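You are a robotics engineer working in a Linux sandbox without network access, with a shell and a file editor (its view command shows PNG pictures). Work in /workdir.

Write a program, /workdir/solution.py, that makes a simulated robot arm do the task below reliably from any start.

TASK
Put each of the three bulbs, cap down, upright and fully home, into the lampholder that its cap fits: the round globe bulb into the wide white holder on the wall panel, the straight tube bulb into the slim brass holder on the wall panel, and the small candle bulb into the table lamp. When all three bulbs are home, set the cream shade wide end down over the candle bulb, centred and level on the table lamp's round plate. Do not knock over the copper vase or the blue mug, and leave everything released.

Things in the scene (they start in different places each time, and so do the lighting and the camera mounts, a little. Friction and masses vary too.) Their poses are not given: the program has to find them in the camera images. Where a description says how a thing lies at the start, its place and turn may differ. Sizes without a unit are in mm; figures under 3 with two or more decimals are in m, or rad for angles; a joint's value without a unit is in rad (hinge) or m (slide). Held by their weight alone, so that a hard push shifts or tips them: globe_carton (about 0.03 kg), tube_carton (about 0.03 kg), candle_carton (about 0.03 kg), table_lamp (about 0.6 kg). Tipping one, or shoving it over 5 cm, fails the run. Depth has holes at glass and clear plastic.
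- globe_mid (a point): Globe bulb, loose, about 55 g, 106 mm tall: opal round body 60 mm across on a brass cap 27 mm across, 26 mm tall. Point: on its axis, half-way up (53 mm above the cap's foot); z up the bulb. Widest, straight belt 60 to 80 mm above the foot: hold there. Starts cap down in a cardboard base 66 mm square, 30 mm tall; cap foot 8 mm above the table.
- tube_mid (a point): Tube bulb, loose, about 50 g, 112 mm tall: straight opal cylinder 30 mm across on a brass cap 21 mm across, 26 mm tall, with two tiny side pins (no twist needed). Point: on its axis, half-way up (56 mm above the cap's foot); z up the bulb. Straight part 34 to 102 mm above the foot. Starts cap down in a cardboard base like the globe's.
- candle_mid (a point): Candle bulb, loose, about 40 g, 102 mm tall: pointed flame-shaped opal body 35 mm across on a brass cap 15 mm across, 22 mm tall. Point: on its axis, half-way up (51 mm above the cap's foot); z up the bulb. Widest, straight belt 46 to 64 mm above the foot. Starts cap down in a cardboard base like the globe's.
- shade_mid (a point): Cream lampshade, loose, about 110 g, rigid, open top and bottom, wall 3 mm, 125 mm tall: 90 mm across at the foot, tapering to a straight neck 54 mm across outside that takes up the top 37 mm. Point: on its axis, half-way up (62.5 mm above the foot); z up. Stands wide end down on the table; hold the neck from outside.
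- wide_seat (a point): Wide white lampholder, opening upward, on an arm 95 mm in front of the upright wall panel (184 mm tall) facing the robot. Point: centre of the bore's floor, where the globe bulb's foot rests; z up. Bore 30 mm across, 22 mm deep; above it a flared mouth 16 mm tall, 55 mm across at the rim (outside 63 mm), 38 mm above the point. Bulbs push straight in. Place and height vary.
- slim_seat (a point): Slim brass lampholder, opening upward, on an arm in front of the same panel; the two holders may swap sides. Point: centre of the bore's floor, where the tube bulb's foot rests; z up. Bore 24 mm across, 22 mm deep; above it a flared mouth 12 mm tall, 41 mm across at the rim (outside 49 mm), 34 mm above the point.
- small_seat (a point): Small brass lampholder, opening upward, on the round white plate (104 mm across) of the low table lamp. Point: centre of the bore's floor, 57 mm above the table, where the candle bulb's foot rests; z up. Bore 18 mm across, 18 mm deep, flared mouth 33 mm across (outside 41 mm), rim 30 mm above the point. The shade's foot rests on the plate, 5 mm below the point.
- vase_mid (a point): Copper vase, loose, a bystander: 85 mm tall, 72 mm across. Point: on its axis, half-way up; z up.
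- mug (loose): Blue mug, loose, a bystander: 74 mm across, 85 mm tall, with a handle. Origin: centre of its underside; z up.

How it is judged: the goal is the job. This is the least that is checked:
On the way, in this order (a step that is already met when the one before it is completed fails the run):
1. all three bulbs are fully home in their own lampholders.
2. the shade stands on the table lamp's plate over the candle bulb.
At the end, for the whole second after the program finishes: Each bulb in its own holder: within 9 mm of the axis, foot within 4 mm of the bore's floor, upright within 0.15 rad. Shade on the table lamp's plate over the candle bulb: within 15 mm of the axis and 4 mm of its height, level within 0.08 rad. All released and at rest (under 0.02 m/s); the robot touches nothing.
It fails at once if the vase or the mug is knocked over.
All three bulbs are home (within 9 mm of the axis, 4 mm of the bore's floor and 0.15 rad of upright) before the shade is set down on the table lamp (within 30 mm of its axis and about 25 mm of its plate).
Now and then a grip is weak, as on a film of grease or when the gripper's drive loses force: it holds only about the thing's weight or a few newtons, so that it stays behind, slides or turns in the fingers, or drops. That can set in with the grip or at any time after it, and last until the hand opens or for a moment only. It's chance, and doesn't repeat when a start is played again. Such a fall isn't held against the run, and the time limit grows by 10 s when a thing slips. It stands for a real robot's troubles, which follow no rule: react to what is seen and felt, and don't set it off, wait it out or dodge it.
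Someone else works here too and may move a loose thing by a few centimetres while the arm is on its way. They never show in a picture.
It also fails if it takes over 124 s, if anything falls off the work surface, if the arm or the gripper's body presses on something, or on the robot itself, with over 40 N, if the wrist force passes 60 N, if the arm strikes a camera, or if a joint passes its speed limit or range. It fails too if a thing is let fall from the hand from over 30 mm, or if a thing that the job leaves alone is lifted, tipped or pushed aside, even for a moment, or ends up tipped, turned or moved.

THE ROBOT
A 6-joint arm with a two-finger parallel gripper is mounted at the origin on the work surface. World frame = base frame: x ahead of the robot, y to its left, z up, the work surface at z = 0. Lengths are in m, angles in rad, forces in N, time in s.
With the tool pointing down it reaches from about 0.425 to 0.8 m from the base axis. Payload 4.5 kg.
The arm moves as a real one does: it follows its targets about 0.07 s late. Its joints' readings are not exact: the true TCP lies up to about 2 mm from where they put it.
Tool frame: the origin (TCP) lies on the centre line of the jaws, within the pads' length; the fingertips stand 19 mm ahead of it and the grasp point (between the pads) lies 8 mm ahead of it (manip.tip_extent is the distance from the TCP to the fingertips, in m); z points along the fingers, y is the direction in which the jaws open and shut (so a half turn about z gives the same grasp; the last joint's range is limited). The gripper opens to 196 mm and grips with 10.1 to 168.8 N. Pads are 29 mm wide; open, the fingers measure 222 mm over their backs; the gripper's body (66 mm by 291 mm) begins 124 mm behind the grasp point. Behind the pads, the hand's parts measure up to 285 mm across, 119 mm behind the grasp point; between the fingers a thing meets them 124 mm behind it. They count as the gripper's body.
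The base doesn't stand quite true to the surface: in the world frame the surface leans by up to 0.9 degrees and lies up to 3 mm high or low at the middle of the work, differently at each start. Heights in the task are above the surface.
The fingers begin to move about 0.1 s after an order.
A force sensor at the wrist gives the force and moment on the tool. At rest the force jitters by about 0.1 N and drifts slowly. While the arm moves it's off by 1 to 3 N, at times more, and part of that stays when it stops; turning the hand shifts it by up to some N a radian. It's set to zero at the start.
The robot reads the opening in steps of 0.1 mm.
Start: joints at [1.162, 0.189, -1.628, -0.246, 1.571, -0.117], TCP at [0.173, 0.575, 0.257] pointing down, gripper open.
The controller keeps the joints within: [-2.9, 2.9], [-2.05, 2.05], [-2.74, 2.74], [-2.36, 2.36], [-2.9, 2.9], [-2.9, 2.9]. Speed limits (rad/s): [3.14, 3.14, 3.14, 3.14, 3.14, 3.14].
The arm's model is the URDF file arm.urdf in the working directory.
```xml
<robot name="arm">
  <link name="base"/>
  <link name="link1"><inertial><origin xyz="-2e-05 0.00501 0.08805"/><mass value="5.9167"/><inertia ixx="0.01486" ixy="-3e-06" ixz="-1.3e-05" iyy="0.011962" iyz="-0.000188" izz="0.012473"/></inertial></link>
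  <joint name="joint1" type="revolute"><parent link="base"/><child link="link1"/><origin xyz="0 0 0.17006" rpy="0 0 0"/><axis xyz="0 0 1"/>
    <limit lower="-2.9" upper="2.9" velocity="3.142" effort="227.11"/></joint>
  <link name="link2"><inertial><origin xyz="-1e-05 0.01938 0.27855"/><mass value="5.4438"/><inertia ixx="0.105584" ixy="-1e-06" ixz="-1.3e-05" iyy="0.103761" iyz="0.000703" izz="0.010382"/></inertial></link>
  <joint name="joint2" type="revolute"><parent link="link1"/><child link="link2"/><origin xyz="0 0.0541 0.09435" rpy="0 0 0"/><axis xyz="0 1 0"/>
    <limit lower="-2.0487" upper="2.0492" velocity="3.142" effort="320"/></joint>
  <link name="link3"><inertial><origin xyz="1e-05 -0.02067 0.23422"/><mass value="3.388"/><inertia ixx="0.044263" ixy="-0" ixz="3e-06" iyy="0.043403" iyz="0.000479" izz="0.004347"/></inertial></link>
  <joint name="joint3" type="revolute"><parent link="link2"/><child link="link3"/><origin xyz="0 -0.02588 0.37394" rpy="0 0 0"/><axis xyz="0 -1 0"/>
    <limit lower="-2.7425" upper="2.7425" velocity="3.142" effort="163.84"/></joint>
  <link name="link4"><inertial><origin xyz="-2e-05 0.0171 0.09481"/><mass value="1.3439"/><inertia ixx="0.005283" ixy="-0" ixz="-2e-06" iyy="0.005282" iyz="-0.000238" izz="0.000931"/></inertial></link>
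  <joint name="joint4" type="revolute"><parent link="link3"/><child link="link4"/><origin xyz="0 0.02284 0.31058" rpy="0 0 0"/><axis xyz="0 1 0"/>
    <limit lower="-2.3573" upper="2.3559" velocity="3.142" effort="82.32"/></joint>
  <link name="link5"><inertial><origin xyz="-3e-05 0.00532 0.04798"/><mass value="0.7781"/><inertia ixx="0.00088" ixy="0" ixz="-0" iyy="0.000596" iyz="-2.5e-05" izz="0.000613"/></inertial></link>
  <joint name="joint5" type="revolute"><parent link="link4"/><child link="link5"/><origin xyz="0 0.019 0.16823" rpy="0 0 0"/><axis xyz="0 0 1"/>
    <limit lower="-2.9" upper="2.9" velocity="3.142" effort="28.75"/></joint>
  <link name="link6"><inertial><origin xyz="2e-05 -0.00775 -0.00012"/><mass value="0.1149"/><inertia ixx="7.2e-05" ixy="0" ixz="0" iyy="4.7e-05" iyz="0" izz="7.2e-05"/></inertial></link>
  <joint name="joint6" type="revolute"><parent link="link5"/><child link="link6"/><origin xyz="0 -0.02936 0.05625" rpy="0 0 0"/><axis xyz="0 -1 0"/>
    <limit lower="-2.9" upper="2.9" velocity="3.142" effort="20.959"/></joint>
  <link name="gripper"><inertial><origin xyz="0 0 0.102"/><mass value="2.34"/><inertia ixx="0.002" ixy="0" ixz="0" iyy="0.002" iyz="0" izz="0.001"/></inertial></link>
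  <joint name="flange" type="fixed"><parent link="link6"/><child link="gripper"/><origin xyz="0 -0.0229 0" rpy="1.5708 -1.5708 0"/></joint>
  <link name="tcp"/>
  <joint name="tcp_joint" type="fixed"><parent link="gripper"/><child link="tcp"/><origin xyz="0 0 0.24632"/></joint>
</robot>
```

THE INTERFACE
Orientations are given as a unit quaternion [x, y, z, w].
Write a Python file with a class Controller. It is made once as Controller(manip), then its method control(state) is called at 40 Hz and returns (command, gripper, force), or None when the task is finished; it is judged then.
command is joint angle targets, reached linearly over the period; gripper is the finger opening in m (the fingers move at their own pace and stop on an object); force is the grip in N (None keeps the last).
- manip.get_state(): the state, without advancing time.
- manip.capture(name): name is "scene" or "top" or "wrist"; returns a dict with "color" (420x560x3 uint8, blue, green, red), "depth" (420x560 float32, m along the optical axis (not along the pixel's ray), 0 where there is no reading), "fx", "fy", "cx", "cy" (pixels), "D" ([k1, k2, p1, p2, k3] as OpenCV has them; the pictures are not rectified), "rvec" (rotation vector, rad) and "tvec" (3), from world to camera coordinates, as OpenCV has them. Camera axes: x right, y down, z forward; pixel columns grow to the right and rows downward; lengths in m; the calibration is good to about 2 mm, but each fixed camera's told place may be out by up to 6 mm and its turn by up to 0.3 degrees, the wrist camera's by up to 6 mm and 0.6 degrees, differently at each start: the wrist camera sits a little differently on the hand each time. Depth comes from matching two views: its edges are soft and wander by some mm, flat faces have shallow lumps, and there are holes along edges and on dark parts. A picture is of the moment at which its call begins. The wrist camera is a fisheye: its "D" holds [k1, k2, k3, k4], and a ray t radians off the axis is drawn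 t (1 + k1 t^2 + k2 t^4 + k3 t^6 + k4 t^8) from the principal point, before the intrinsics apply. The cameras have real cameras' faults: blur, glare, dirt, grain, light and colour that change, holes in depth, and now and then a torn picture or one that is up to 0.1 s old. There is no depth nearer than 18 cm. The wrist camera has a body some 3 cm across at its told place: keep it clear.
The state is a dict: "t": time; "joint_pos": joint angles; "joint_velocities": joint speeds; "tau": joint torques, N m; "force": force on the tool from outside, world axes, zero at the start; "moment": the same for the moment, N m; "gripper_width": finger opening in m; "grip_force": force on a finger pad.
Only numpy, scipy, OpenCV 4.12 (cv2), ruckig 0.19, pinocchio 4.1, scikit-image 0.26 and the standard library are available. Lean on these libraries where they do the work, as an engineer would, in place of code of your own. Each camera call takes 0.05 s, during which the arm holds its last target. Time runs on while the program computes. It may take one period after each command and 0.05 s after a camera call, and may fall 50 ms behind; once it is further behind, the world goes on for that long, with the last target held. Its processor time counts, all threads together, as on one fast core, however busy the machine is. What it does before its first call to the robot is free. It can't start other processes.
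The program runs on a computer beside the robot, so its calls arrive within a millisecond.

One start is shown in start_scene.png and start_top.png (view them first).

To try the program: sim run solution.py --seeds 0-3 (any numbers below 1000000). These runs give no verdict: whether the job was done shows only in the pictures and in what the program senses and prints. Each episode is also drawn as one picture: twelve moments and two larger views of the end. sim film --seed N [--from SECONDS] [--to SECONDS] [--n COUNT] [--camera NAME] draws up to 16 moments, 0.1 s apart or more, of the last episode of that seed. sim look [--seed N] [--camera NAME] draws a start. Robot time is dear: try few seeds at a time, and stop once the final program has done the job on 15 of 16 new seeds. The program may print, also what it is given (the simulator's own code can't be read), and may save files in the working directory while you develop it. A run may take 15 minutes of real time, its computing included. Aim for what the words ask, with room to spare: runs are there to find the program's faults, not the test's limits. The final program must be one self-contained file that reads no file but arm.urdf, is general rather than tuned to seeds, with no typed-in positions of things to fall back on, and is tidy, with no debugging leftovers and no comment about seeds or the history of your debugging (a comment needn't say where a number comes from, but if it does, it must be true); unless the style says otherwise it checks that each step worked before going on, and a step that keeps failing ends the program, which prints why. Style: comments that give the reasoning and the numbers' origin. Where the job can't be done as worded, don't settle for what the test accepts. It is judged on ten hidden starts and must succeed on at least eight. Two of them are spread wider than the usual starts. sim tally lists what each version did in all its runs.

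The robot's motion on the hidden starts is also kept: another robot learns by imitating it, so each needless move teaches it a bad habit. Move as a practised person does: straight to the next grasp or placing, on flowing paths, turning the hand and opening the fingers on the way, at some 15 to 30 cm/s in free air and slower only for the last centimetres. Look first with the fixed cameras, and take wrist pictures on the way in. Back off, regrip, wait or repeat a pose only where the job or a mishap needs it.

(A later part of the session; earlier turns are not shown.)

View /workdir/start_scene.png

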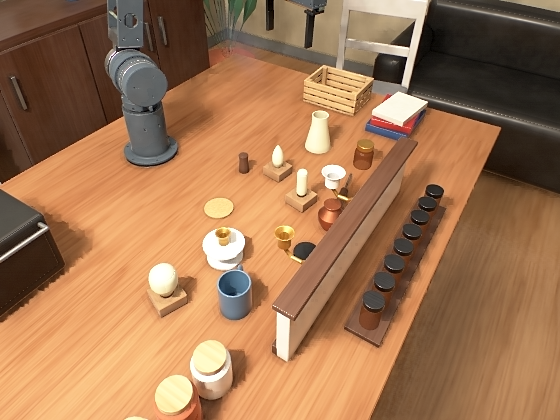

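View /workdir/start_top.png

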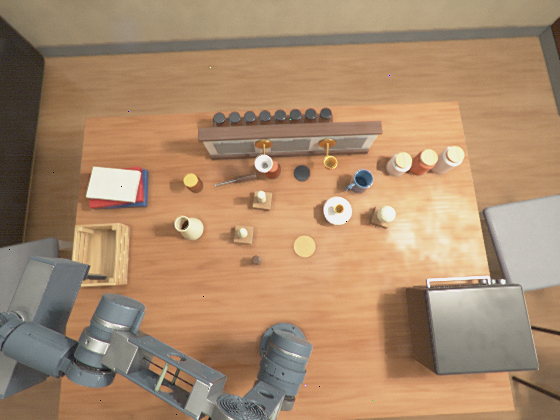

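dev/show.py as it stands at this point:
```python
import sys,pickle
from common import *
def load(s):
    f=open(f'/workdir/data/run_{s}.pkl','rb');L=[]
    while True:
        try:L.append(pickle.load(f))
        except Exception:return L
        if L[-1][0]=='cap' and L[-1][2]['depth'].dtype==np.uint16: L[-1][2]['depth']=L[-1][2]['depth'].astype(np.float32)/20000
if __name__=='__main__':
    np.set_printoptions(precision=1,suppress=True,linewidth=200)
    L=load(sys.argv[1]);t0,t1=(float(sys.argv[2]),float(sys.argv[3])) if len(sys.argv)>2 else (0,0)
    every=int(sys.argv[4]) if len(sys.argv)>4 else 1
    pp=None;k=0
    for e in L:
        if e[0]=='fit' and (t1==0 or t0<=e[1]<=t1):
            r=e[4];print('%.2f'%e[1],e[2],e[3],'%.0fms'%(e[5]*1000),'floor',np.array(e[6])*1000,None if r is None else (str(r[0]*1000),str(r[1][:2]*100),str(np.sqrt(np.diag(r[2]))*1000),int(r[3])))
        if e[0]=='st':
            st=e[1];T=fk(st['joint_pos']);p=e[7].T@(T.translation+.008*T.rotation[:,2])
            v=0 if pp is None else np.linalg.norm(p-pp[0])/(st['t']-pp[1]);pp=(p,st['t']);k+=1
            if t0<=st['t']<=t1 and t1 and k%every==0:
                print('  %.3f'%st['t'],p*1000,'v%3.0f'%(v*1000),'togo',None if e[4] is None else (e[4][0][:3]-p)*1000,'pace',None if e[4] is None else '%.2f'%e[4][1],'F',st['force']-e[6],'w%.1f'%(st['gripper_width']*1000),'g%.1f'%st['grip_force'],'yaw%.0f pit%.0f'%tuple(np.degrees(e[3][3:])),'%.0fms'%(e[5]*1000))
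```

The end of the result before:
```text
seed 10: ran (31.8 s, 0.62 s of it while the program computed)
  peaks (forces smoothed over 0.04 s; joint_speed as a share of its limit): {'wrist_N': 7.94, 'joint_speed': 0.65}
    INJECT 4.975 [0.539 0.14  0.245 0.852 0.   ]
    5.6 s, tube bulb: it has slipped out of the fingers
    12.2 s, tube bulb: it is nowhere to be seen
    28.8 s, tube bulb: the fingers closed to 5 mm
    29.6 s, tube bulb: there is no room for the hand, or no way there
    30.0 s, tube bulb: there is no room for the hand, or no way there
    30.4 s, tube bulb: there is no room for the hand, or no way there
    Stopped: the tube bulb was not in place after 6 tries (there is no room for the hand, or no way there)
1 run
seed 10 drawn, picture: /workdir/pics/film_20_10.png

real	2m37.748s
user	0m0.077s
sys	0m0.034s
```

```bash
cd /workdir/dev; python3 show.py 10 4.5 31 24 | grep -v None$ | cut -c1-170; sim film --seed 10 --from 4.8 --to 30 --n 16 --camera top
```

View /workdir/pics/film_20_10.png

```text
  4.750 [492.3 155.5 209.1] v210 togo [154.7 -49.7  -9.9] pace 1.00 F [-1.   0.5  0.2] w29.5 g14.8 yaw64 pit0 0ms
5.20 check_grip ['tube bulb'] 8ms floor [3.7] ('[  -0.7    0.2 -102.1]', '[-0.6 -0. ]', '[0.5 0.4 0.4]', 389)
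5.20 fit_near ['slim holder'] 16ms floor [3.7] ('[644.1 106.6 121.3]', '[ 0. -0.]', '[0.4 0.4 0.4]', 460)
  5.400 [589.1 124.8 274.6] v191 togo [ 56.2 -18.3 -47.6] pace 1.00 F [ 2.5  0.2 -2.7] w39.9 g0.0 yaw20 pit0 0ms
5.50 fit_near ['slim holder'] 12ms floor [3.6] ('[644.2 105.8 121.3]', '[0. 0.]', '[0.4 0.4 0.3]', 365)
  6.150 [632.1 110.3 309.5] v  2 togo [-81.5  -7.7 -50.1] pace 1.00 F [ 0.4  0.3 -0.3] w52.3 g0.0 yaw6 pit0 0ms
  6.750 [566.4 104.  272.1] v187 togo [-15.9  -1.5 -12.8] pace 1.00 F [-1.8  1.1 -1.4] w53.9 g0.0 yaw10 pit0 0ms
7.20 fit_anyhow ['tube bulb'] 8ms floor [3.8] ('[593.3 180.5  10.3]', '[-35.6  93. ]', '[3.  7.2 4.2]', 46)
7.20 fit_anyhow ['tube bulb'] 8ms floor [3.8] ('[521.9 289.7   5.8]', '[ 32.6 -93.7]', '[1.7 4.3 3.4]', 47)
7.20 fit_anyhow ['tube bulb'] 4ms floor [3.8] ('[581.4 195.6  15.6]', '[-26.1  96.5]', '[1.1 2.5 3.6]', 40)
7.20 fit_anyhow ['tube bulb'] 4ms floor [3.8] ('[569.6 205.2   2.4]', '[-55.7  83.1]', '[3.  2.4 3. ]', 44)
7.20 fit_anyhow ['tube bulb'] 8ms floor [3.8] ('[536.6 268.4   9.7]', '[ 20.4 -97.9]', '[1.2 2.4 5. ]', 45)
7.45 fit_anyhow ['tube bulb'] 8ms floor [3.8] ('[570.2 167.6   1. ]', '[-35.1  93.6]', '[4.6 9.4 3.1]', 42)
7.45 fit_anyhow ['tube bulb'] 8ms floor [3.8] ('[521.4 295.8   5.8]', '[ 36.5 -93. ]', '[4.3 9.3 2.8]', 42)
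7.45 fit_anyhow ['tube bulb'] 8ms floor [3.8] ('[567.8 201.6   2.2]', '[-50.7  86.2]', '[3.2 2.5 3. ]', 41)
7.45 fit_anyhow ['tube bulb'] 8ms floor [3.8] ('[542.4 268.1   3.4]', '[ 16.1 -98.7]', '[3.1 3.1 4. ]', 41)
7.45 fit_anyhow ['tube bulb'] 8ms floor [3.8] ('[539.9 265.7   3.6]', '[ 51.4 -85.3]', '[4.4 2.7 1.6]', 42)
  7.500 [550.6 102.5 259.3] v  0 togo [-0.  0. -0.] pace 1.00 F [0.4 0.4 0.1] w53.9 g0.0 yaw11 pit0 0ms
7.70 fit_anyhow ['tube bulb'] 8ms floor [3.7] ('[571.3 175.1  -2.7]', '[-40.   91.2]', '[3.1 3.1 2.5]', 45)
7.70 fit_anyhow ['tube bulb'] 8ms floor [3.7] ('[520.7 288.7   4.5]', '[ 34.8 -92. ]', '[1.8 4.1 3.4]', 46)
7.70 fit_anyhow ['tube bulb'] 8ms floor [3.7] ('[567.8 204.6   1.5]', '[-55.2  83.1]', '[2.6 2.3 3.3]', 44)
7.70 fit_anyhow ['tube bulb'] 8ms floor [3.7] ('[536.5 270.1   7.8]', '[ 22.6 -97.4]', '[2.4 2.8 4.1]', 41)
7.70 fit_anyhow ['tube bulb'] 8ms floor [3.7] ('[536.3 269.2   5.4]', '[ 45.8 -87.9]', '[3.3 2.5 0.7]', 43)
7.95 fit_anyhow ['tube bulb'] 4ms floor [3.7] ('[589.6 178.1   2.3]', '[-30.2  94.2]', '[2.3 6.  4. ]', 42)
7.95 fit_anyhow ['tube bulb'] 8ms floor [3.7] ('[523.7 289.1   2.8]', '[ 29.5 -94.5]', '[1.6 4.  3.8]', 42)
7.95 fit_anyhow ['tube bulb'] 8ms floor [3.7] ('[573.2 197.8   3.6]', '[-14.9  98.6]', '[1.4 2.8 4.2]', 40)
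7.95 fit_anyhow ['tube bulb'] 4ms floor [3.7] ('[573.2 200.7   1.9]', '[-55.7  83. ]', '[3.6 2.6 2.8]', 40)
7.95 fit_anyhow ['tube bulb'] 4ms floor [3.7] ('[541.5 262.    2.5]', '[ 57.6 -81.7]', '[3.8 2.7 2.9]', 40)
8.20 fit_anyhow ['tube bulb'] 8ms floor [3.7] ('[593.3 180.9  15.4]', '[-36.   93.1]', '[2.  4.  3.2]', 41)
8.20 fit_anyhow ['tube bulb'] 4ms floor [3.7] ('[523.3 288.4   7.9]', '[ 34.1 -94. ]', '[2.  4.  4.1]', 42)
8.20 fit_anyhow ['tube bulb'] 8ms floor [3.7] ('[580.9 193.7   4.3]', '[-25.9  96.5]', '[1.8 2.9 3.7]', 40)
8.20 fit_anyhow ['tube bulb'] 8ms floor [3.7] ('[564.  203.4   3.6]', '[-49.2  86.9]', '[2.5 2.4 4.1]', 42)
8.20 fit_anyhow ['tube bulb'] 8ms floor [3.7] ('[541.1 268.8   4.8]', '[ 18.1 -98.3]', '[2.2 2.6 3.6]', 42)
8.20 fit_anyhow ['tube bulb'] 8ms floor [3.7] ('[548.4 267.2   4.3]', '[ 53.2 -84.6]', '[2.6 2.5 4.3]', 40)
  8.250 [550.5 102.5 259.3] v  0 togo [-0.  0. -0.] pace 1.00 F [0.3 0.4 0. ] w53.9 g0.0 yaw11 pit0 0ms
8.45 fit_anyhow ['tube bulb'] 8ms floor [3.8] ('[590.5 180.2  17.7]', '[-32.9  94.4]', '[2.1 4.  3.9]', 40)
8.45 fit_anyhow ['tube bulb'] 4ms floor [3.8] ('[524.  290.8   4.5]', '[ 29.1 -95.3]', '[1.9 4.1 3.4]', 42)
8.45 fit_anyhow ['tube bulb'] 8ms floor [3.8] ('[567.7 198.    2.5]', '[-50.2  86.4]', '[2.7 2.5 3.1]', 40)
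8.70 fit_anyhow ['tube bulb'] 8ms floor [3.7] ('[589.5 174.4   3.3]', '[-31.1  95. ]', '[3.8 9.5 3.3]', 41)
8.70 fit_anyhow ['tube bulb'] 4ms floor [3.7] ('[519.  289.7   9.8]', '[ 37.5 -91.8]', '[2.7 6.  3.7]', 41)
8.70 fit_anyhow ['tube bulb'] 4ms floor [3.7] ('[573.  205.1   5.6]', '[-16.8  98.5]', '[1.4 2.5 3.9]', 41)
8.70 fit_anyhow ['tube bulb'] 4ms floor [3.7] ('[536.3 271.3   5.6]', '[ 19.5 -97.7]', '[1.1 2.7 4.3]', 41)
8.95 fit_anyhow ['tube bulb'] 4ms floor [3.7] ('[573.4 167.5  -2.9]', '[-37.9  92.2]', '[4.7 9.3 2.3]', 43)
8.95 fit_anyhow ['tube bulb'] 4ms floor [3.7] ('[520.7 293.8   7.4]', '[ 39.4 -91.5]', '[4.5 9.2 2.7]', 43)
8.95 fit_anyhow ['tube bulb'] 4ms floor [3.7] ('[566.5 196.2   2.4]', '[-13.1  99. ]', '[4.1 3.  2. ]', 42)
8.95 fit_anyhow ['tube bulb'] 8ms floor [3.7] ('[567.5 201.8   1.9]', '[-51.4  85.6]', '[2.6 2.2 3.2]', 45)
8.95 fit_anyhow ['tube bulb'] 4ms floor [3.7] ('[538.2 269.    6.3]', '[ 19.6 -98.1]', '[2.4 2.9 4.5]', 42)
  9.000 [550.5 102.5 259.3] v  0 togo [-0.  0.  0.] pace 1.00 F [ 0.3  0.5 -0. ] w53.9 g0.0 yaw11 pit0 0ms
9.20 fit_anyhow ['tube bulb'] 4ms floor [3.8] ('[570.1 166.8  -0.7]', '[-34.5  93.7]', '[4.4 9.4 2.9]', 42)
9.20 fit_anyhow ['tube bulb'] 4ms floor [3.8] ('[521.5 299.3   6.3]', '[ 34.  -93.9]', '[2.9 3.8 3.1]', 42)
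9.20 fit_anyhow ['tube bulb'] 4ms floor [3.8] ('[541.6 267.2   5.3]', '[ 15.  -98.9]', '[2.6 2.8 4.3]', 40)
9.45 fit_anyhow ['tube bulb'] 4ms floor [3.8] ('[588.1 180.1   5.1]', '[-30.2  95.3]', '[1.8 4.2 3. ]', 43)
9.45 fit_anyhow ['tube bulb'] 4ms floor [3.8] ('[520.2 290.4  11.8]', '[ 36.  -92.7]', '[2.  4.3 3. ]', 45)
9.45 fit_anyhow ['tube bulb'] 4ms floor [3.8] ('[562.8 200.6   6. ]', '[-45.6  89. ]', '[2.4 2.7 4. ]', 41)
9.45 fit_anyhow ['tube bulb'] 8ms floor [3.8] ('[537.3 267.9   7. ]', '[ 19.8 -97.7]', '[1.1 2.9 4.6]', 41)
9.45 fit_anyhow ['tube bulb'] 8ms floor [3.8] ('[546.8 273.    2. ]', '[ 48.3 -87.4]', '[2.3 2.3 3.2]', 42)
9.70 fit_anyhow ['tube bulb'] 4ms floor [3.7] ('[588.7 167.9  -0.8]', '[-34.4  93.9]', '[3.5 5.  2. ]', 45)
9.70 fit_anyhow ['tube bulb'] 4ms floor [3.7] ('[542.8 300.6   2.3]', '[ 31.4 -94.9]', '[4.6 9.5 2.4]', 45)
9.70 fit_anyhow ['tube bulb'] 4ms floor [3.7] ('[573.1 195.7   3. ]', '[-17.5  98.4]', '[2.6 3.2 3.5]', 40)
9.70 fit_anyhow ['tube bulb'] 4ms floor [3.7] ('[570.8 204.8   2.2]', '[-56.9  82.2]', '[3.5 2.5 2.9]', 43)
9.70 fit_anyhow ['tube bulb'] 4ms floor [3.7] ('[538.  268.8   5.4]', '[ 17.5 -98.3]', '[1.2 2.6 4.7]', 41)
9.70 fit_anyhow ['tube bulb'] 4ms floor [3.7] ('[539.7 266.4   3.3]', '[ 51.2 -85.5]', '[4.  2.5 1.4]', 44)
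  9.750 [550.5 102.5 259.3] v  0 togo [-0.  0. -0.] pace 1.00 F [ 0.3  0.3 -0.1] w53.9 g0.0 yaw11 pit0 0ms
9.95 fit_anyhow ['tube bulb'] 4ms floor [3.8] ('[567.8 166.6   2.7]', '[-31.1  95. ]', '[4.4 9.5 2.9]', 45)
9.95 fit_anyhow ['tube bulb'] 4ms floor [3.8] ('[540.6 306.6  -1.3]', '[ 31.9 -94.7]', '[3.7 2.9 2.3]', 45)
9.95 fit_anyhow ['tube bulb'] 4ms floor [3.8] ('[569.1 194.7   2.2]', '[-17.3  98.4]', '[3.5 2.7 2.1]', 42)
9.95 fit_anyhow ['tube bulb'] 4ms floor [3.8] ('[569.4 196.2   1.1]', '[-48.1  87.6]', '[3.2 2.5 3. ]', 44)
9.95 fit_anyhow ['tube bulb'] 4ms floor [3.8] ('[539.1 269.3   5.2]', '[ 16.5 -98.6]', '[2.2 2.9 4.6]', 47)
9.95 fit_anyhow ['tube bulb'] 4ms floor [3.8] ('[542.5 270.6   1.9]', '[ 48.5 -87.4]', '[3.4 2.2 2.2]', 43)
10.20 fit_anyhow ['tube bulb'] 4ms floor [3.7] ('[585.8 172.    0.1]', '[-29.   95.7]', '[4.1 9.6 2.5]', 44)
10.20 fit_anyhow ['tube bulb'] 4ms floor [3.7] ('[546.9 303.6   4.3]', '[ 27.5 -96.1]', '[3.7 9.6 2.5]', 44)
10.20 fit_anyhow ['tube bulb'] 8ms floor [3.7] ('[569.9 198.8   3. ]', '[-16.3  98.6]', '[2.8 2.6 2.7]', 44)
10.20 fit_anyhow ['tube bulb'] 0ms floor [3.7] ('[568.3 203.8   2.5]', '[-54.4  83.8]', '[3.1 2.5 3.5]', 41)
10.20 fit_anyhow ['tube bulb'] 4ms floor [3.7] ('[543.4 267.9   2.8]', '[ 15.9 -98.7]', '[3.2 3.2 3.4]', 42)
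10.20 fit_anyhow ['tube bulb'] 8ms floor [3.7] ('[546.6 269.9   3.3]', '[ 51.1 -85.9]', '[2.8 2.3 3.9]', 40)
10.45 fit_anyhow ['tube bulb'] 4ms floor [3.7] ('[593.3 183.9   6.2]', '[-38.2  91. ]', '[2.4 5.2 4. ]', 41)
10.45 fit_anyhow ['tube bulb'] 4ms floor [3.7] ('[518.9 290.3   9.8]', '[ 35.5 -93.4]', '[3.4 8.5 4. ]', 41)
10.45 fit_anyhow ['tube bulb'] 0ms floor [3.7] ('[569.7 205.4   3.2]', '[-14.6  98.8]', '[1.9 2.7 3.9]', 42)
10.45 fit_anyhow ['tube bulb'] 4ms floor [3.7] ('[537.1 263.4   8.8]', '[ 21.3 -97.7]', '[1.4 1.9 5.3]', 41)
  10.500 [550.5 102.5 259.3] v  0 togo [-0.  0. -0.] pace 1.00 F [ 0.4  0.5 -0.1] w53.9 g0.0 yaw11 pit0 0ms
10.70 fit_anyhow ['tube bulb'] 4ms floor [3.8] ('[588.  171.    0.6]', '[-34.5  93.9]', '[4.7 9.5 2.3]', 44)
10.70 fit_anyhow ['tube bulb'] 0ms floor [3.8] ('[542.3 300.7   1.2]', '[ 32.1 -94.7]', '[4.8 9.5 2.2]', 44)
10.70 fit_anyhow ['tube bulb'] 4ms floor [3.8] ('[568.6 199.4   2.4]', '[-14.4  99. ]', '[3.9 3.  3.1]', 43)
10.70 fit_anyhow ['tube bulb'] 4ms floor [3.8] ('[570.6 202.1   2.2]', '[-54.4  83.9]', '[3.8 2.5 3.1]', 42)
10.70 fit_anyhow ['tube bulb'] 4ms floor [3.8] ('[544.7 268.4   3. ]', '[ 14.4 -98.9]', '[3.6 3.3 3.2]', 40)
10.95 fit_anyhow ['tube bulb'] 4ms floor [3.7] ('[590.4 179.4  21.3]', '[-33.   94.4]', '[2.6 4.3 3.5]', 43)
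10.95 fit_anyhow ['tube bulb'] 8ms floor [3.7] ('[519.  292.4   7.9]', '[ 42.  -90.4]', '[4.7 9.1 2.9]', 43)
10.95 fit_anyhow ['tube bulb'] 4ms floor [3.7] ('[568.7 201.3   2.6]', '[-54.6  83.8]', '[3.  2.3 3.6]', 43)
10.95 fit_anyhow ['tube bulb'] 4ms floor [3.7] ('[541.4 269.7   3.1]', '[ 16.  -98.7]', '[2.7 2.8 3.7]', 42)
10.95 fit_anyhow ['tube bulb'] 8ms floor [3.7] ('[542.5 268.5   1.1]', '[ 49.5 -86.9]', '[4.1 2.6 2.2]', 40)
11.20 fit_anyhow ['tube bulb'] 4ms floor [3.8] ('[526.3 286.   -0.2]', '[ 28.8 -93.6]', '[1.4 3.3 4. ]', 40)
  11.250 [550.5 102.5 259.3] v  0 togo [-0.  0. -0.] pace 1.00 F [0.2 0.4 0. ] w53.9 g0.0 yaw11 pit0 0ms
11.45 fit_anyhow ['tube bulb'] 8ms floor [3.7] ('[589.7 179.   19.7]', '[-31.9  94.8]', '[2.3 4.8 3.2]', 42)
11.45 fit_anyhow ['tube bulb'] 4ms floor [3.7] ('[521.9 287.1  12.4]', '[ 36.9 -92.3]', '[3.3 7.2 3.4]', 43)
11.45 fit_anyhow ['tube bulb'] 8ms floor [3.7] ('[571.  197.3   2.3]', '[-16.4  98.6]', '[2.6 2.9 3.2]', 41)
11.45 fit_anyhow ['tube bulb'] 8ms floor [3.7] ('[541.6 266.6   5.1]', '[ 15.8 -98.7]', '[2.5 2.7 3.9]', 42)
11.70 fit_anyhow ['tube bulb'] 4ms floor [3.8] ('[588.6 167.2   0.2]', '[-30.8  95.1]', '[3.  3.6 2.4]', 43)
11.70 fit_anyhow ['tube bulb'] 4ms floor [3.8] ('[518.5 287.4  12. ]', '[ 40.1 -90.7]', '[2.6 4.9 3.4]', 44)
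11.70 fit_anyhow ['tube bulb'] 4ms floor [3.8] ('[568.5 205.3   3. ]', '[-10.3  99.2]', '[1.8 1.9 3.7]', 42)
11.70 fit_anyhow ['tube bulb'] 4ms floor [3.8] ('[540.4 279.1   1.4]', '[ 46.  -88.8]', '[2.9 3.2 2. ]', 42)
11.95 fit_anyhow ['tube bulb'] 4ms floor [3.8] ('[590.1 169.7   1.3]', '[-33.3  94.2]', '[2.9 3.5 2.9]', 42)
11.95 fit_anyhow ['tube bulb'] 0ms floor [3.8] ('[517.2 284.1  21.5]', '[ 42.7 -87.8]', '[2.7 4.9 3.7]', 44)
11.95 fit_anyhow ['tube bulb'] 4ms floor [3.8] ('[567.8 199.3   1.7]', '[-56.1  82.3]', '[2.  2.1 3.5]', 46)
11.95 fit_anyhow ['tube bulb'] 4ms floor [3.8] ('[547.4 264.9   2.4]', '[  8.7 -99.6]', '[2.7 1.9 3.4]', 44)
11.95 fit_anyhow ['tube bulb'] 4ms floor [3.8] ('[549.2 266.7   5.7]', '[ 49.1 -87.1]', '[2.6 1.7 4. ]', 40)
  12.000 [550.5 102.5 259.3] v  0 togo [-0.  0. -0.] pace 1.00 F [0.3 0.3 0.1] w53.9 g0.0 yaw11 pit0 0ms
12.43 fit_anyhow ['tube bulb'] 4ms floor [3.8] ('[587.4 172.   -2. ]', '[-27.8  95.5]', '[3.5 9.6 3.1]', 43)
12.43 fit_anyhow ['tube bulb'] 4ms floor [3.8] ('[548.1 302.8  10.1]', '[ 28.9 -95.4]', '[3.4 9.6 3.6]', 43)
12.43 fit_anyhow ['tube bulb'] 0ms floor [3.8] ('[572.7 194.4   2.3]', '[-16.3  98.6]', '[2.6 2.5 3.3]', 41)
12.43 fit_anyhow ['tube bulb'] 4ms floor [3.8] ('[574.3 200.9   2.2]', '[-53.8  84.2]', '[4.  2.7 2. ]', 42)
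12.43 fit_anyhow ['tube bulb'] 0ms floor [3.8] ('[541.9 263.6   2.8]', '[ 58.1 -81.4]', '[3.3 2.4 3. ]', 41)
12.68 fit_anyhow ['tube bulb'] 0ms floor [3.7] ('[522.  288.   13.6]', '[ 33.  -94.4]', '[1.6 4.  4.5]', 43)
12.68 fit_anyhow ['tube bulb'] 4ms floor [3.7] ('[540.2 265.    5.1]', '[ 15.8 -98.6]', '[1.8 2.7 4.5]', 40)
  12.800 [550.5 102.5 259.3] v  0 togo None pace None F [0.2 0.6 0. ] w53.9 g0.0 yaw11 pit0 0ms
12.93 fit_anyhow ['tube bulb'] 4ms floor [3.7] ('[592.  169.1   2.3]', '[-34.  94.]', '[2.8 2.8 3.3]', 42)
12.93 fit_anyhow ['tube bulb'] 4ms floor [3.7] ('[519.4 291.1  14. ]', '[ 35.7 -93.2]', '[2.  4.7 3.8]', 45)
12.93 fit_anyhow ['tube bulb'] 4ms floor [3.7] ('[572.1 203.4   4.2]', '[-17.7  98.4]', '[2.2 2.7 3.9]', 40)
12.93 fit_anyhow ['tube bulb'] 4ms floor [3.7] ('[537.1 265.5  18.6]', '[ 19.9 -97.4]', '[1.  2.7 4.7]', 44)
13.18 fit_anyhow ['tube bulb'] 0ms floor [3.8] ('[564.8 162.8   5.5]', '[-27.2  96.2]', '[3.5 9.6 3.6]', 42)
13.18 fit_anyhow ['tube bulb'] 0ms floor [3.8] ('[527.4 289.4   1.4]', '[ 26.3 -96.1]', '[2.1 3.9 3.4]', 44)
13.18 fit_anyhow ['tube bulb'] 4ms floor [3.8] ('[542.  265.4   4.6]', '[ 12.7 -99.2]', '[1.7 2.4 4.1]', 40)
13.43 fit_anyhow ['tube bulb'] 4ms floor [3.8] ('[570.5 166.3   0.6]', '[-33.5  94.2]', '[4.2 9.5 2.4]', 44)
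13.43 fit_anyhow ['tube bulb'] 0ms floor [3.8] ('[521.6 300.8   4.8]', '[ 35.  -93.6]', '[3.  3.5 2.8]', 46)
13.43 fit_anyhow ['tube bulb'] 0ms floor [3.8] ('[573.9 208.   19.3]', '[-17.6  98.2]', '[1.1 1.8 4.4]', 47)
13.43 fit_anyhow ['tube bulb'] 0ms floor [3.8] ('[568.5 192.1   2.6]', '[-47.   88.2]', '[2.3 2.3 3.1]', 45)
13.43 fit_anyhow ['tube bulb'] 4ms floor [3.8] ('[544.4 264.5   3.9]', '[ 12.1 -99.2]', '[2.1 2.6 3.6]', 46)
13.43 fit_anyhow ['tube bulb'] 4ms floor [3.8] ('[537.5 266.7   6.4]', '[ 43.5 -88.6]', '[3.6 2.6 1. ]', 44)
  13.550 [550.5 102.5 259.3] v  0 togo None pace None F [0.4 0.5 0.2] w53.9 g0.0 yaw11 pit0 0ms
13.68 fit_anyhow ['tube bulb'] 4ms floor [3.7] ('[573.  167.7  -0.8]', '[-38.3  92.2]', '[4.5 9.3 2.3]', 44)
13.68 fit_anyhow ['tube bulb'] 8ms floor [3.7] ('[519.9 294.1   6.3]', '[ 39.3 -91.8]', '[4.6 9.2 3. ]', 44)
13.68 fit_anyhow ['tube bulb'] 4ms floor [3.7] ('[563.4 201.4   3.1]', '[-12.6  99. ]', '[3.7 3.  2. ]', 42)
13.68 fit_anyhow ['tube bulb'] 8ms floor [3.7] ('[567.6 191.6   4.4]', '[-46.6  88.5]', '[2.4 2.4 3.3]', 42)
13.68 fit_anyhow ['tube bulb'] 8ms floor [3.7] ('[538.9 273.3   2.6]', '[ 20.4 -97.9]', '[2.5 2.6 3.1]', 42)
13.93 fit_anyhow ['tube bulb'] 8ms floor [3.7] ('[590.6 182.6  19.9]', '[-34.3  93.9]', '[1.9 2.8 3.4]', 42)
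13.93 fit_anyhow ['tube bulb'] 4ms floor [3.7] ('[519.9 292.7   7.3]', '[ 37.9 -92.5]', '[4.2 9.3 2.9]', 41)
13.93 fit_anyhow ['tube bulb'] 8ms floor [3.7] ('[566.2 201.3   3.6]', '[-53.2  84.5]', '[2.1 2.3 3.4]', 42)
13.93 fit_anyhow ['tube bulb'] 8ms floor [3.7] ('[535.7 272.6   7.6]', '[ 22.  -97.5]', '[2.1 2.3 4. ]', 40)
14.18 fit_anyhow ['tube bulb'] 8ms floor [3.8] ('[591.  179.9  19. ]', '[-34.   94.1]', '[2.5 4.4 3.7]', 46)
14.18 fit_anyhow ['tube bulb'] 4ms floor [3.8] ('[518.8 293.1   8.5]', '[ 40.2 -91.2]', '[4.5 9.2 3. ]', 45)
< truncated lines 140-370 >
...ms floor [4.] ('[547.4 171.3   4.3]', '[14.2 98.8]', '[2.7 9.9 1.1]', 65)
24.00 fit_anyhow ['tube bulb'] 12ms floor [4.] ('[571.3 204.1   5.5]', '[-18.3  98.3]', '[1.7 2.  2.6]', 78)
24.00 fit_anyhow ['tube bulb'] 8ms floor [4.] ('[569.6 197.9   3.7]', '[-49.   87.1]', '[3.  2.2 2. ]', 76)
24.00 fit_anyhow ['tube bulb'] 8ms floor [4.] ('[607.1 195.8   1.7]', '[-82.5  56.5]', '[6.9 5.6 0.7]', 49)
24.00 fit_anyhow ['tube bulb'] 8ms floor [4.] ('[565.5 287.2  -4.5]', '[-17.3 -98.1]', '[2.7 7.1 1.1]', 59)
24.00 fit_anyhow ['tube bulb'] 8ms floor [4.] ('[546.7 263.7   3.8]', '[  9.6 -99.5]', '[2.  1.5 2.5]', 76)
24.00 fit_anyhow ['tube bulb'] 8ms floor [4.] ('[549.3 276.8   8.3]', '[ 43.1 -90.2]', '[1.4 1.8 3.2]', 77)
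24.25 fit_anyhow ['tube bulb'] 12ms floor [3.9] ('[590.  178.5  22.2]', '[-33.7  94.1]', '[1.7 3.4 1.9]', 76)
24.25 fit_anyhow ['tube bulb'] 8ms floor [3.9] ('[528.8 292.9   0.8]', '[ 29.4 -95.5]', '[2.5 4.1 1.6]', 76)
24.25 fit_anyhow ['tube bulb'] 8ms floor [3.9] ('[511.9 258.7   1.5]', '[ 84.1 -54.1]', '[8.1 6.2 0.7]', 51)
24.25 fit_anyhow ['tube bulb'] 8ms floor [3.9] ('[547.8 169.9   3.6]', '[14.8 98.8]', '[3.1 9.9 1.2]', 58)
24.25 fit_anyhow ['tube bulb'] 8ms floor [3.9] ('[577.1 196.    8.3]', '[-21.6  97.6]', '[1.4 2.1 3. ]', 69)
24.25 fit_anyhow ['tube bulb'] 8ms floor [3.9] ('[569.9 192.5   2. ]', '[-46.4  88.6]', '[2.1 1.9 1.8]', 67)
24.25 fit_anyhow ['tube bulb'] 12ms floor [3.9] ('[606.1 198.1   0.8]', '[-84.   54.3]', '[8.1 6.2 0.7]', 50)
24.25 fit_anyhow ['tube bulb'] 8ms floor [3.9] ('[568.1 285.1  -3. ]', '[-19.9 -97.7]', '[3.  7.  1.2]', 52)
24.25 fit_anyhow ['tube bulb'] 12ms floor [3.9] ('[538.4 269.    6.8]', '[ 21.4 -97.7]', '[1.9 1.9 2.7]', 73)
24.25 fit_anyhow ['tube bulb'] 8ms floor [3.9] ('[547.  262.4   4.7]', '[ 55.3 -83.2]', '[2.  1.3 3.2]', 73)
24.50 fit_anyhow ['tube bulb'] 8ms floor [3.9] ('[557.4 229.7 -95.9]', '[-0.6  0.6]', '[6.6 4.9 0.7]', 41)
24.50 fit_anyhow ['tube bulb'] 8ms floor [3.9] ('[568.7 163.8   4.3]', '[-29.4  95.5]', '[2.3 5.  1.5]', 80)
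24.50 fit_anyhow ['tube bulb'] 8ms floor [3.9] ('[527.8 293.9   1.9]', '[ 30.5 -95.2]', '[2.7 5.7 1.7]', 80)
24.50 fit_anyhow ['tube bulb'] 8ms floor [3.9] ('[512.6 259.6   1.9]', '[ 81.8 -57.5]', '[8.1 6.2 0.8]', 55)
24.50 fit_anyhow ['tube bulb'] 8ms floor [3.9] ('[543.9 170.3   5.1]', '[20.2 97.6]', '[2.7 9.9 1.5]', 62)
24.50 fit_anyhow ['tube bulb'] 8ms floor [3.9] ('[566.1 192.5   4.3]', '[-18.  98.]', '[3.1 2.3 0.9]', 79)
24.50 fit_anyhow ['tube bulb'] 8ms floor [3.9] ('[567.7 193.2   4.5]', '[-45.4  89.1]', '[2.  1.7 2.1]', 80)
24.50 fit_anyhow ['tube bulb'] 4ms floor [3.9] ('[605.  194.3  -0.3]', '[-81.5  57.9]', '[7.5 5.9 0.8]', 55)
24.50 fit_anyhow ['tube bulb'] 4ms floor [3.9] ('[568.4 283.6  -3.8]', '[-21.2 -97.4]', '[2.7 8.  1.1]', 59)
24.50 fit_anyhow ['tube bulb'] 4ms floor [3.9] ('[539.9 270.4   5.7]', '[ 21.1 -97.7]', '[1.9 1.8 2. ]', 82)
24.50 fit_anyhow ['tube bulb'] 8ms floor [3.9] ('[542.7 262.9   4.6]', '[ 50.6 -85.9]', '[3.  1.6 1.5]', 77)
  24.650 [422.5  79.8 200. ] v  0 togo [ 0.  0. -0.] pace 1.00 F [0.5 0.4 0. ] w53.9 g0.0 yaw11 pit0 0ms
24.75 fit_anyhow ['tube bulb'] 8ms floor [3.9] ('[590.4 180.2  20.3]', '[-36.2  93.1]', '[1.8 2.7 2. ]', 77)
24.75 fit_anyhow ['tube bulb'] 8ms floor [3.9] ('[524.8 295.7   3.2]', '[ 33.3 -94.3]', '[3.9 9.5 1.8]', 76)
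24.75 fit_anyhow ['tube bulb'] 12ms floor [3.9] ('[512.8 260.8   4.2]', '[ 80.8 -58.7]', '[7.9 6.5 0.9]', 58)
24.75 fit_anyhow ['tube bulb'] 8ms floor [3.9] ('[544.5 173.8   2.1]', '[18.  98.4]', '[2.7 6.4 0.7]', 64)
24.75 fit_anyhow ['tube bulb'] 8ms floor [3.9] ('[566.5 201.4   3.7]', '[-9.5 99.5]', '[2.1 2.1 2.7]', 74)
24.75 fit_anyhow ['tube bulb'] 12ms floor [3.9] ('[567.2 196.2   5.2]', '[-47.1  88.2]', '[2.4 2.  2.2]', 73)
24.75 fit_anyhow ['tube bulb'] 8ms floor [3.9] ('[603.4 195.   -1.9]', '[-80.6  59. ]', '[7.9 6.5 0.9]', 60)
24.75 fit_anyhow ['tube bulb'] 12ms floor [3.9] ('[564.1 293.5  -1.3]', '[-14.1 -98.9]', '[2.7 6.  0.7]', 64)
24.75 fit_anyhow ['tube bulb'] 8ms floor [3.9] ('[541.1 267.9   5.9]', '[ 18.4 -98.3]', '[2.  1.9 2.5]', 72)
24.75 fit_anyhow ['tube bulb'] 12ms floor [3.9] ('[545.7 273.7   4.6]', '[ 47.3 -88.1]', '[2.4 2.1 2.7]', 76)
25.00 fit_anyhow ['tube bulb'] 4ms floor [3.9] ('[590.7 178.6  20.6]', '[-36.2  93.1]', '[1.9 3.3 1.9]', 72)
25.00 fit_anyhow ['tube bulb'] 4ms floor [3.9] ('[524.9 294.1   2.9]', '[ 33.5 -94.2]', '[4.  9.5 2.1]', 71)
25.00 fit_anyhow ['tube bulb'] 4ms floor [3.9] ('[512.  268.8  -0.4]', '[ 78.3 -62.1]', '[7.6 6.6 0.7]', 53)
25.00 fit_anyhow ['tube bulb'] 4ms floor [3.9] ('[548.4 175.3   2.1]', '[14.4 98.9]', '[2.7 4.  0.7]', 60)
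25.00 fit_anyhow ['tube bulb'] 4ms floor [3.9] ('[575.  201.4   9. ]', '[-20.  98.]', '[1.3 2.  3.6]', 70)
25.00 fit_anyhow ['tube bulb'] 4ms floor [3.9] ('[569.8 198.3   4.4]', '[-50.3  86.3]', '[2.9 2.2 2.1]', 67)
25.00 fit_anyhow ['tube bulb'] 4ms floor [3.9] ('[603.1 195.3   1.2]', '[-77.6  63.1]', '[7.1 6.3 0.8]', 52)
25.00 fit_anyhow ['tube bulb'] 4ms floor [3.9] ('[567.  292.   -1.9]', '[-17.2 -98.4]', '[2.8 6.6 0.8]', 58)
25.00 fit_anyhow ['tube bulb'] 4ms floor [3.9] ('[542.5 265.3   4.8]', '[ 17.8 -98.4]', '[2.1 2.4 2.5]', 69)
25.00 fit_anyhow ['tube bulb'] 4ms floor [3.9] ('[547.6 274.9   6.5]', '[ 47.6 -87.8]', '[1.5 1.8 3.4]', 68)
  25.350 [430.6  88.7 200.5] v102 togo [ 132.6  160.8 -172.4] pace 1.00 F [-0.1 -1.1 -1.3] w53.9 g0.0 yaw2 pit-3 0ms
  25.950 [495.2 167.6 180.4] v191 togo [  68.    81.8 -152.4] pace 1.00 F [ 2.6 -1.2  0.2] w53.9 g0.0 yaw-36 pit-16 0ms
  26.650 [561.9 248.1 108.7] v131 togo [  1.3   1.3 -81.2] pace 1.00 F [3.2 2.4 0.5] w53.9 g0.0 yaw-69 pit-27 0ms
26.80 fit_near ['tube bulb'] 12ms floor [2.9] ('[595.4 173.4  14.5]', '[-43.1  88.9]', '[4.5 8.9 2.4]', 60)
  27.300 [562.6 241.3  65.3] v  1 togo [  0.1  -0.3 -36.2] pace 0.30 F [ 1.4 -0.3  0.3] w62.1 g0.0 yaw-69 pit-27 0ms
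  27.900 [562.7 240.9  35.2] v 24 togo [-0.   0.2 -6.1] pace 1.00 F [ 0.9 -0.3 -0.2] w64.1 g0.0 yaw-69 pit-27 1ms
  28.500 [562.8 240.9  29.2] v  0 togo None pace None F [ 1.8 -0.1  0.3] w59.2 g0.0 yaw-69 pit-27 0ms
29.15 fit_anyhow ['tube bulb'] 4ms floor [2.9] ('[594.7 178.1   3.5]', '[-32.   94.7]', '[1.7 3.3 1.3]', 110)
29.15 fit_anyhow ['tube bulb'] 4ms floor [2.9] ('[561.9 279.   23.7]', '[ 36.  -93.3]', '[1.2 1.7 1.8]', 111)
29.15 fit_anyhow ['tube bulb'] 4ms floor [2.9] ('[530.5 266.4  -4.9]', '[ 73.  -67.5]', '[7.1 7.2 1.4]', 103)
29.15 fit_anyhow ['tube bulb'] 4ms floor [2.9] ('[559.5 170.9  -0.3]', '[16.3 98.6]', '[2.3 9.9 0.6]', 108)
29.15 fit_anyhow ['tube bulb'] 4ms floor [2.9] ('[580.2 193.5   6.1]', '[-12.4  99.1]', '[2.1 1.6 2.2]', 109)
29.15 fit_anyhow ['tube bulb'] 4ms floor [2.9] ('[577.8 193.8   6.2]', '[-53.   84.8]', '[2.5 1.6 2.9]', 104)
29.15 fit_anyhow ['tube bulb'] 4ms floor [2.9] ('[612.4 190.7   7.6]', '[-73.   67.4]', '[7.1 7.2 1.4]', 103)
29.15 fit_anyhow ['tube bulb'] 4ms floor [2.9] ('[577.8 281.5   2.4]', '[-16.2 -98.6]', '[2.  4.1 0.5]', 108)
29.15 fit_anyhow ['tube bulb'] 4ms floor [2.9] ('[556.3 258.4   6.3]', '[ 13.1 -99. ]', '[2.1 1.5 2.1]', 108)
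29.15 fit_anyhow ['tube bulb'] 4ms floor [2.9] ('[557.2 266.2   5.9]', '[ 47.3 -88.1]', '[1.9 1.5 2. ]', 108)
  29.100 [562.7 241.   29.2] v  0 togo None pace None F [ 1.7 -0.2  0.1] w45.1 g0.0 yaw-69 pit-27 68ms
29.40 fit_anyhow ['tube bulb'] 4ms floor [2.9] ('[595.4 164.4   0.5]', '[-27.8  96. ]', '[3.5 9.6 1.6]', 109)
29.40 fit_anyhow ['tube bulb'] 4ms floor [2.9] ('[533.5 280.7  19.8]', '[ 36.8 -92.7]', '[3.9 9.3 2.1]', 110)
29.40 fit_anyhow ['tube bulb'] 4ms floor [2.9] ('[528.2 266.2  -1.9]', '[ 73.7 -67.3]', '[7.3 7.1 0.8]', 96)
29.40 fit_anyhow ['tube bulb'] 4ms floor [2.9] ('[565.3 171.6  -2.9]', '[10.1 99.2]', '[2.2 9.9 1.1]', 103)
29.40 fit_anyhow ['tube bulb'] 4ms floor [2.9] ('[582.8 189.6   6.6]', '[-15.9  98.6]', '[2.1 1.6 2.1]', 105)
29.40 fit_anyhow ['tube bulb'] 4ms floor [2.9] ('[580.2 197.9   5. ]', '[-55.7  83. ]', '[2.8 1.6 2.6]', 100)
29.40 fit_anyhow ['tube bulb'] 4ms floor [2.9] ('[611.5 190.1   4.8]', '[-73.8  67.3]', '[7.  6.8 0.8]', 96)
29.40 fit_anyhow ['tube bulb'] 4ms floor [2.9] ('[576.7 282.8   5.1]', '[-10.2 -99.2]', '[2.2 9.9 1.1]', 103)
29.40 fit_anyhow ['tube bulb'] 4ms floor [2.9] ('[561.1 264.1   5.3]', '[ 17.1 -98. ]', '[3.4 2.  0.7]', 103)
29.40 fit_anyhow ['tube bulb'] 4ms floor [2.9] ('[558.5 263.    7.4]', '[ 47.8 -87.7]', '[2.2 1.5 2.4]', 105)
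29.40 fit_anyhow ['tube bulb'] 4ms floor [2.9] ('[471.7 125.1   9.4]', '[-51.1 -84.8]', '[0.5 0.6 0.3]', 737)
29.40 fit_anyhow ['tube bulb'] 4ms floor [2.9] ('[402.3  10.   28.1]', '[51.2 84.8]', '[0.5 0.6 0.4]', 737)
29.40 fit_anyhow ['tube bulb'] 8ms floor [2.9] ('[413.   29.9  25.6]', '[52.6 83.7]', '[0.7 1.1 0.4]', 677)
29.40 fit_anyhow ['tube bulb'] 4ms floor [2.9] ('[407.5  18.6  27.1]', '[51.1 84.7]', '[1.2 1.7 0.4]', 717)
29.40 fit_anyhow ['tube bulb'] 4ms floor [2.9] ('[407.4  18.7  27. ]', '[51.4 84.6]', '[1.  1.5 0.4]', 716)
29.40 fit_anyhow ['tube bulb'] 4ms floor [2.9] ('[444.4  30.1  27.2]', '[-4.1 97.7]', '[0.6 1.2 0.4]', 428)
29.40 fit_anyhow ['tube bulb'] 4ms floor [2.9] ('[472.3 124.2   9.7]', '[-52.7 -83.9]', '[0.5 0.7 0.3]', 735)
29.40 fit_anyhow ['tube bulb'] 8ms floor [2.9] ('[458.8 106.2  19.3]', '[-48.2 -87.6]', '[0.5 0.6 0.4]', 723)
29.40 fit_anyhow ['tube bulb'] 4ms floor [2.9] ('[472.1 125.3   9.4]', '[-51.4 -84.7]', '[0.6 0.7 0.3]', 737)
29.40 fit_anyhow ['tube bulb'] 8ms floor [2.9] ('[439.5 124.6  13.7]', '[ 14.5 -98.7]', '[0.7 0.9 0.4]', 387)
29.65 fit_anyhow ['tube bulb'] 4ms floor [2.9] ('[450.4  68.5 -78.1]', '[-5.7 13.3]', '[3.  2.7 0.6]', 339)
29.65 fit_anyhow ['tube bulb'] 8ms floor [2.9] ('[471.5 124.7   9.5]', '[-51.2 -84.8]', '[0.5 0.6 0.3]', 745)
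29.65 fit_anyhow ['tube bulb'] 4ms floor [2.9] ('[401.1   9.3  28.2]', '[51.7 84.5]', '[0.5 0.6 0.4]', 745)
29.65 fit_anyhow ['tube bulb'] 4ms floor [2.9] ('[415.1  35.4  27.1]', '[53.7 82.2]', '[0.6 0.7 0.3]', 659)
29.65 fit_anyhow ['tube bulb'] 8ms floor [2.9] ('[406.3  18.4  27.4]', '[52.2 84. ]', '[2.1 3.3 0.7]', 720)
29.65 fit_anyhow ['tube bulb'] 8ms floor [2.9] ('[416.7  28.9  26.9]', '[47.5 86.3]', '[0.5 0.8 0.3]', 714)
29.65 fit_anyhow ['tube bulb'] 8ms floor [2.9] ('[459.   99.4  20.4]', '[-57.8 -81.6]', '[0.6 0.5 0.5]', 658)
29.65 fit_anyhow ['tube bulb'] 4ms floor [2.9] ('[461.5 110.6  18.1]', '[-48.8 -87.3]', '[0.5 0.6 0.4]', 726)
29.65 fit_anyhow ['tube bulb'] 4ms floor [2.9] ('[470.8 123.9  10.1]', '[-51.1 -84.9]', '[0.4 0.6 0.3]', 745)
29.65 fit_anyhow ['tube bulb'] 8ms floor [2.9] ('[437.4 122.   11.9]', '[ 22.4 -96.7]', '[0.7 0.9 0.5]', 380)
29.77 fit_anyhow ['tube bulb'] 4ms floor [2.9] ('[430.1  81.2 -78.3]', '[15.6  0.8]', '[2.9 2.7 0.6]', 325)
29.77 fit_anyhow ['tube bulb'] 8ms floor [2.9] ('[471.  125.1   9.4]', '[-50.6 -85.1]', '[0.4 0.6 0.3]', 735)
29.77 fit_anyhow ['tube bulb'] 4ms floor [2.9] ('[402.2   9.7  28.2]', '[50.9 85. ]', '[0.5 0.6 0.4]', 735)
29.77 fit_anyhow ['tube bulb'] 4ms floor [2.9] ('[418.1  42.5  27.4]', '[55.1 80.5]', '[0.5 0.7 0.4]', 628)
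29.77 fit_anyhow ['tube bulb'] 8ms floor [2.9] ('[406.5  18.8  27.2]', '[51.8 84.3]', '[1.6 2.4 0.5]', 708)
29.77 fit_anyhow ['tube bulb'] 4ms floor [2.9] ('[406.3  16.7  27.4]', '[50.9 84.9]', '[1.2 1.8 0.5]', 710)
29.77 fit_anyhow ['tube bulb'] 4ms floor [2.9] ('[472.7 124.2   9.7]', '[-53.7 -83.3]', '[0.5 0.6 0.3]', 733)
29.77 fit_anyhow ['tube bulb'] 8ms floor [2.9] ('[460.7 110.2  18.7]', '[-47.6 -87.9]', '[0.5 0.6 0.4]', 719)
29.77 fit_anyhow ['tube bulb'] 4ms floor [2.9] ('[471.2 125.1   9.5]', '[-50.7 -85.1]', '[0.5 0.7 0.3]', 735)
29.77 fit_anyhow ['tube bulb'] 4ms floor [2.9] ('[436.2 121.4  15.2]', '[ 24.7 -96.8]', '[0.7 0.9 0.5]', 348)
30.02 fit_anyhow ['tube bulb'] 12ms floor [2.9] ('[471.5 124.9  10. ]', '[-51.1 -85. ]', '[0.5 0.6 0.3]', 743)
30.02 fit_anyhow ['tube bulb'] 4ms floor [2.9] ('[402.1   9.7  27.6]', '[51.2 84.9]', '[0.5 0.6 0.4]', 743)
30.02 fit_anyhow ['tube bulb'] 12ms floor [2.9] ('[414.6  34.   26. ]', '[53.3 83. ]', '[0.6 0.8 0.3]', 668)
30.02 fit_anyhow ['tube bulb'] 12ms floor [2.9] ('[407.1  18.9  27.1]', '[51.8 84.3]', '[1.9 3.1 0.6]', 721)
30.02 fit_anyhow ['tube bulb'] 12ms floor [2.9] ('[409.   21.8  26.3]', '[51.7 84.5]', '[0.9 1.2 0.4]', 711)
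30.02 fit_anyhow ['tube bulb'] 12ms floor [2.9] ('[472.3 124.1  10.1]', '[-53.  -83.8]', '[0.5 0.6 0.3]', 740)
30.02 fit_anyhow ['tube bulb'] 8ms floor [2.9] ('[471.5 124.7  10. ]', '[-51.3 -84.9]', '[0.4 0.6 0.3]', 743)
30.02 fit_anyhow ['tube bulb'] 4ms floor [2.9] ('[471.8 125.1   9.5]', '[-51.3 -84.8]', '[0.5 0.6 0.3]', 743)
30.02 fit_anyhow ['tube bulb'] 8ms floor [2.9] ('[437.4 121.4  14.8]', '[ 19.9 -97.9]', '[0.7 0.9 0.5]', 381)
30.18 fit_anyhow ['tube bulb'] 4ms floor [2.9] ('[445.   68.  -78.5]', '[ 1.  14.1]', '[2.7 2.7 0.5]', 331)
30.18 fit_anyhow ['tube bulb'] 8ms floor [2.9] ('[471.1 125.6   9.6]', '[-50.  -85.6]', '[0.4 0.6 0.3]', 750)
30.18 fit_anyhow ['tube bulb'] 4ms floor [2.9] ('[403.2   9.4  27.7]', '[50.1 85.5]', '[0.5 0.6 0.4]', 750)
30.18 fit_anyhow ['tube bulb'] 4ms floor [2.9] ('[413.   30.8  25.7]', '[53.2 83.3]', '[0.7 1.  0.4]', 682)
30.18 fit_anyhow ['tube bulb'] 8ms floor [2.9] ('[407.4  18.7  27. ]', '[51.2 84.7]', '[1.2 1.8 0.4]', 720)
30.18 fit_anyhow ['tube bulb'] 4ms floor [2.9] ('[405.8  14.7  27.2]', '[50.5 85.2]', '[1.5 2.3 0.5]', 725)
30.18 fit_anyhow ['tube bulb'] 4ms floor [2.9] ('[459.3  98.9  20.1]', '[-58.2 -81.3]', '[0.6 0.5 0.5]', 643)
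30.18 fit_anyhow ['tube bulb'] 8ms floor [2.9] ('[460.5 110.   18.8]', '[-46.9 -88.3]', '[0.5 0.6 0.4]', 725)
30.18 fit_anyhow ['tube bulb'] 4ms floor [2.9] ('[470.8 125.4   9.6]', '[-49.7 -85.7]', '[0.5 0.7 0.3]', 750)
30.18 fit_anyhow ['tube bulb'] 4ms floor [2.9] ('[451.7 124.9  13.6]', '[-15.7 -98.5]', '[0.8 0.9 0.4]', 531)
  29.975 [562.7 241.   29.2] v  0 togo None pace None F [ 1.5 -0.1  0.1] w53.9 g0.0 yaw-69 pit-27 294ms
30.43 fit_anyhow ['tube bulb'] 8ms floor [3.] ('[433.6  76.3 -78.7]', '[13.2  7. ]', '[2.9 2.8 0.5]', 334)
30.43 fit_anyhow ['tube bulb'] 8ms floor [3.] ('[470.8 124.5   9.5]', '[-50.7 -85.1]', '[0.4 0.6 0.3]', 735)
30.43 fit_anyhow ['tube bulb'] 4ms floor [3.] ('[402.1   9.3  28.1]', '[50.8 85. ]', '[0.5 0.6 0.4]', 735)
30.43 fit_anyhow ['tube bulb'] 8ms floor [3.] ('[415.8  36.8  27.1]', '[53.9 82. ]', '[0.6 0.8 0.4]', 641)
30.43 fit_anyhow ['tube bulb'] 4ms floor [3.] ('[407.   19.   27.2]', '[51.7 84.3]', '[1.6 2.5 0.6]', 704)
30.43 fit_anyhow ['tube bulb'] 4ms floor [3.] ('[409.7  21.   26.6]', '[50.3 85.2]', '[0.8 1.2 0.4]', 700)
30.43 fit_anyhow ['tube bulb'] 4ms floor [3.] ('[467.8 110.7  15.9]', '[-58.2 -81.2]', '[0.6 0.7 0.4]', 617)
30.43 fit_anyhow ['tube bulb'] 4ms floor [3.] ('[457.8 104.3  19.7]', '[-48.6 -87.4]', '[0.5 0.5 0.4]', 716)
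30.43 fit_anyhow ['tube bulb'] 8ms floor [3.] ('[471.6 124.7   9.2]', '[-51.4 -84.6]', '[0.5 0.7 0.3]', 735)
30.43 fit_anyhow ['tube bulb'] 4ms floor [3.] ('[455.4 119.9  13.2]', '[-31.2 -94.5]', '[0.6 0.9 0.4]', 564)
picture: /workdir/dev/pics/part_0_10.png
```

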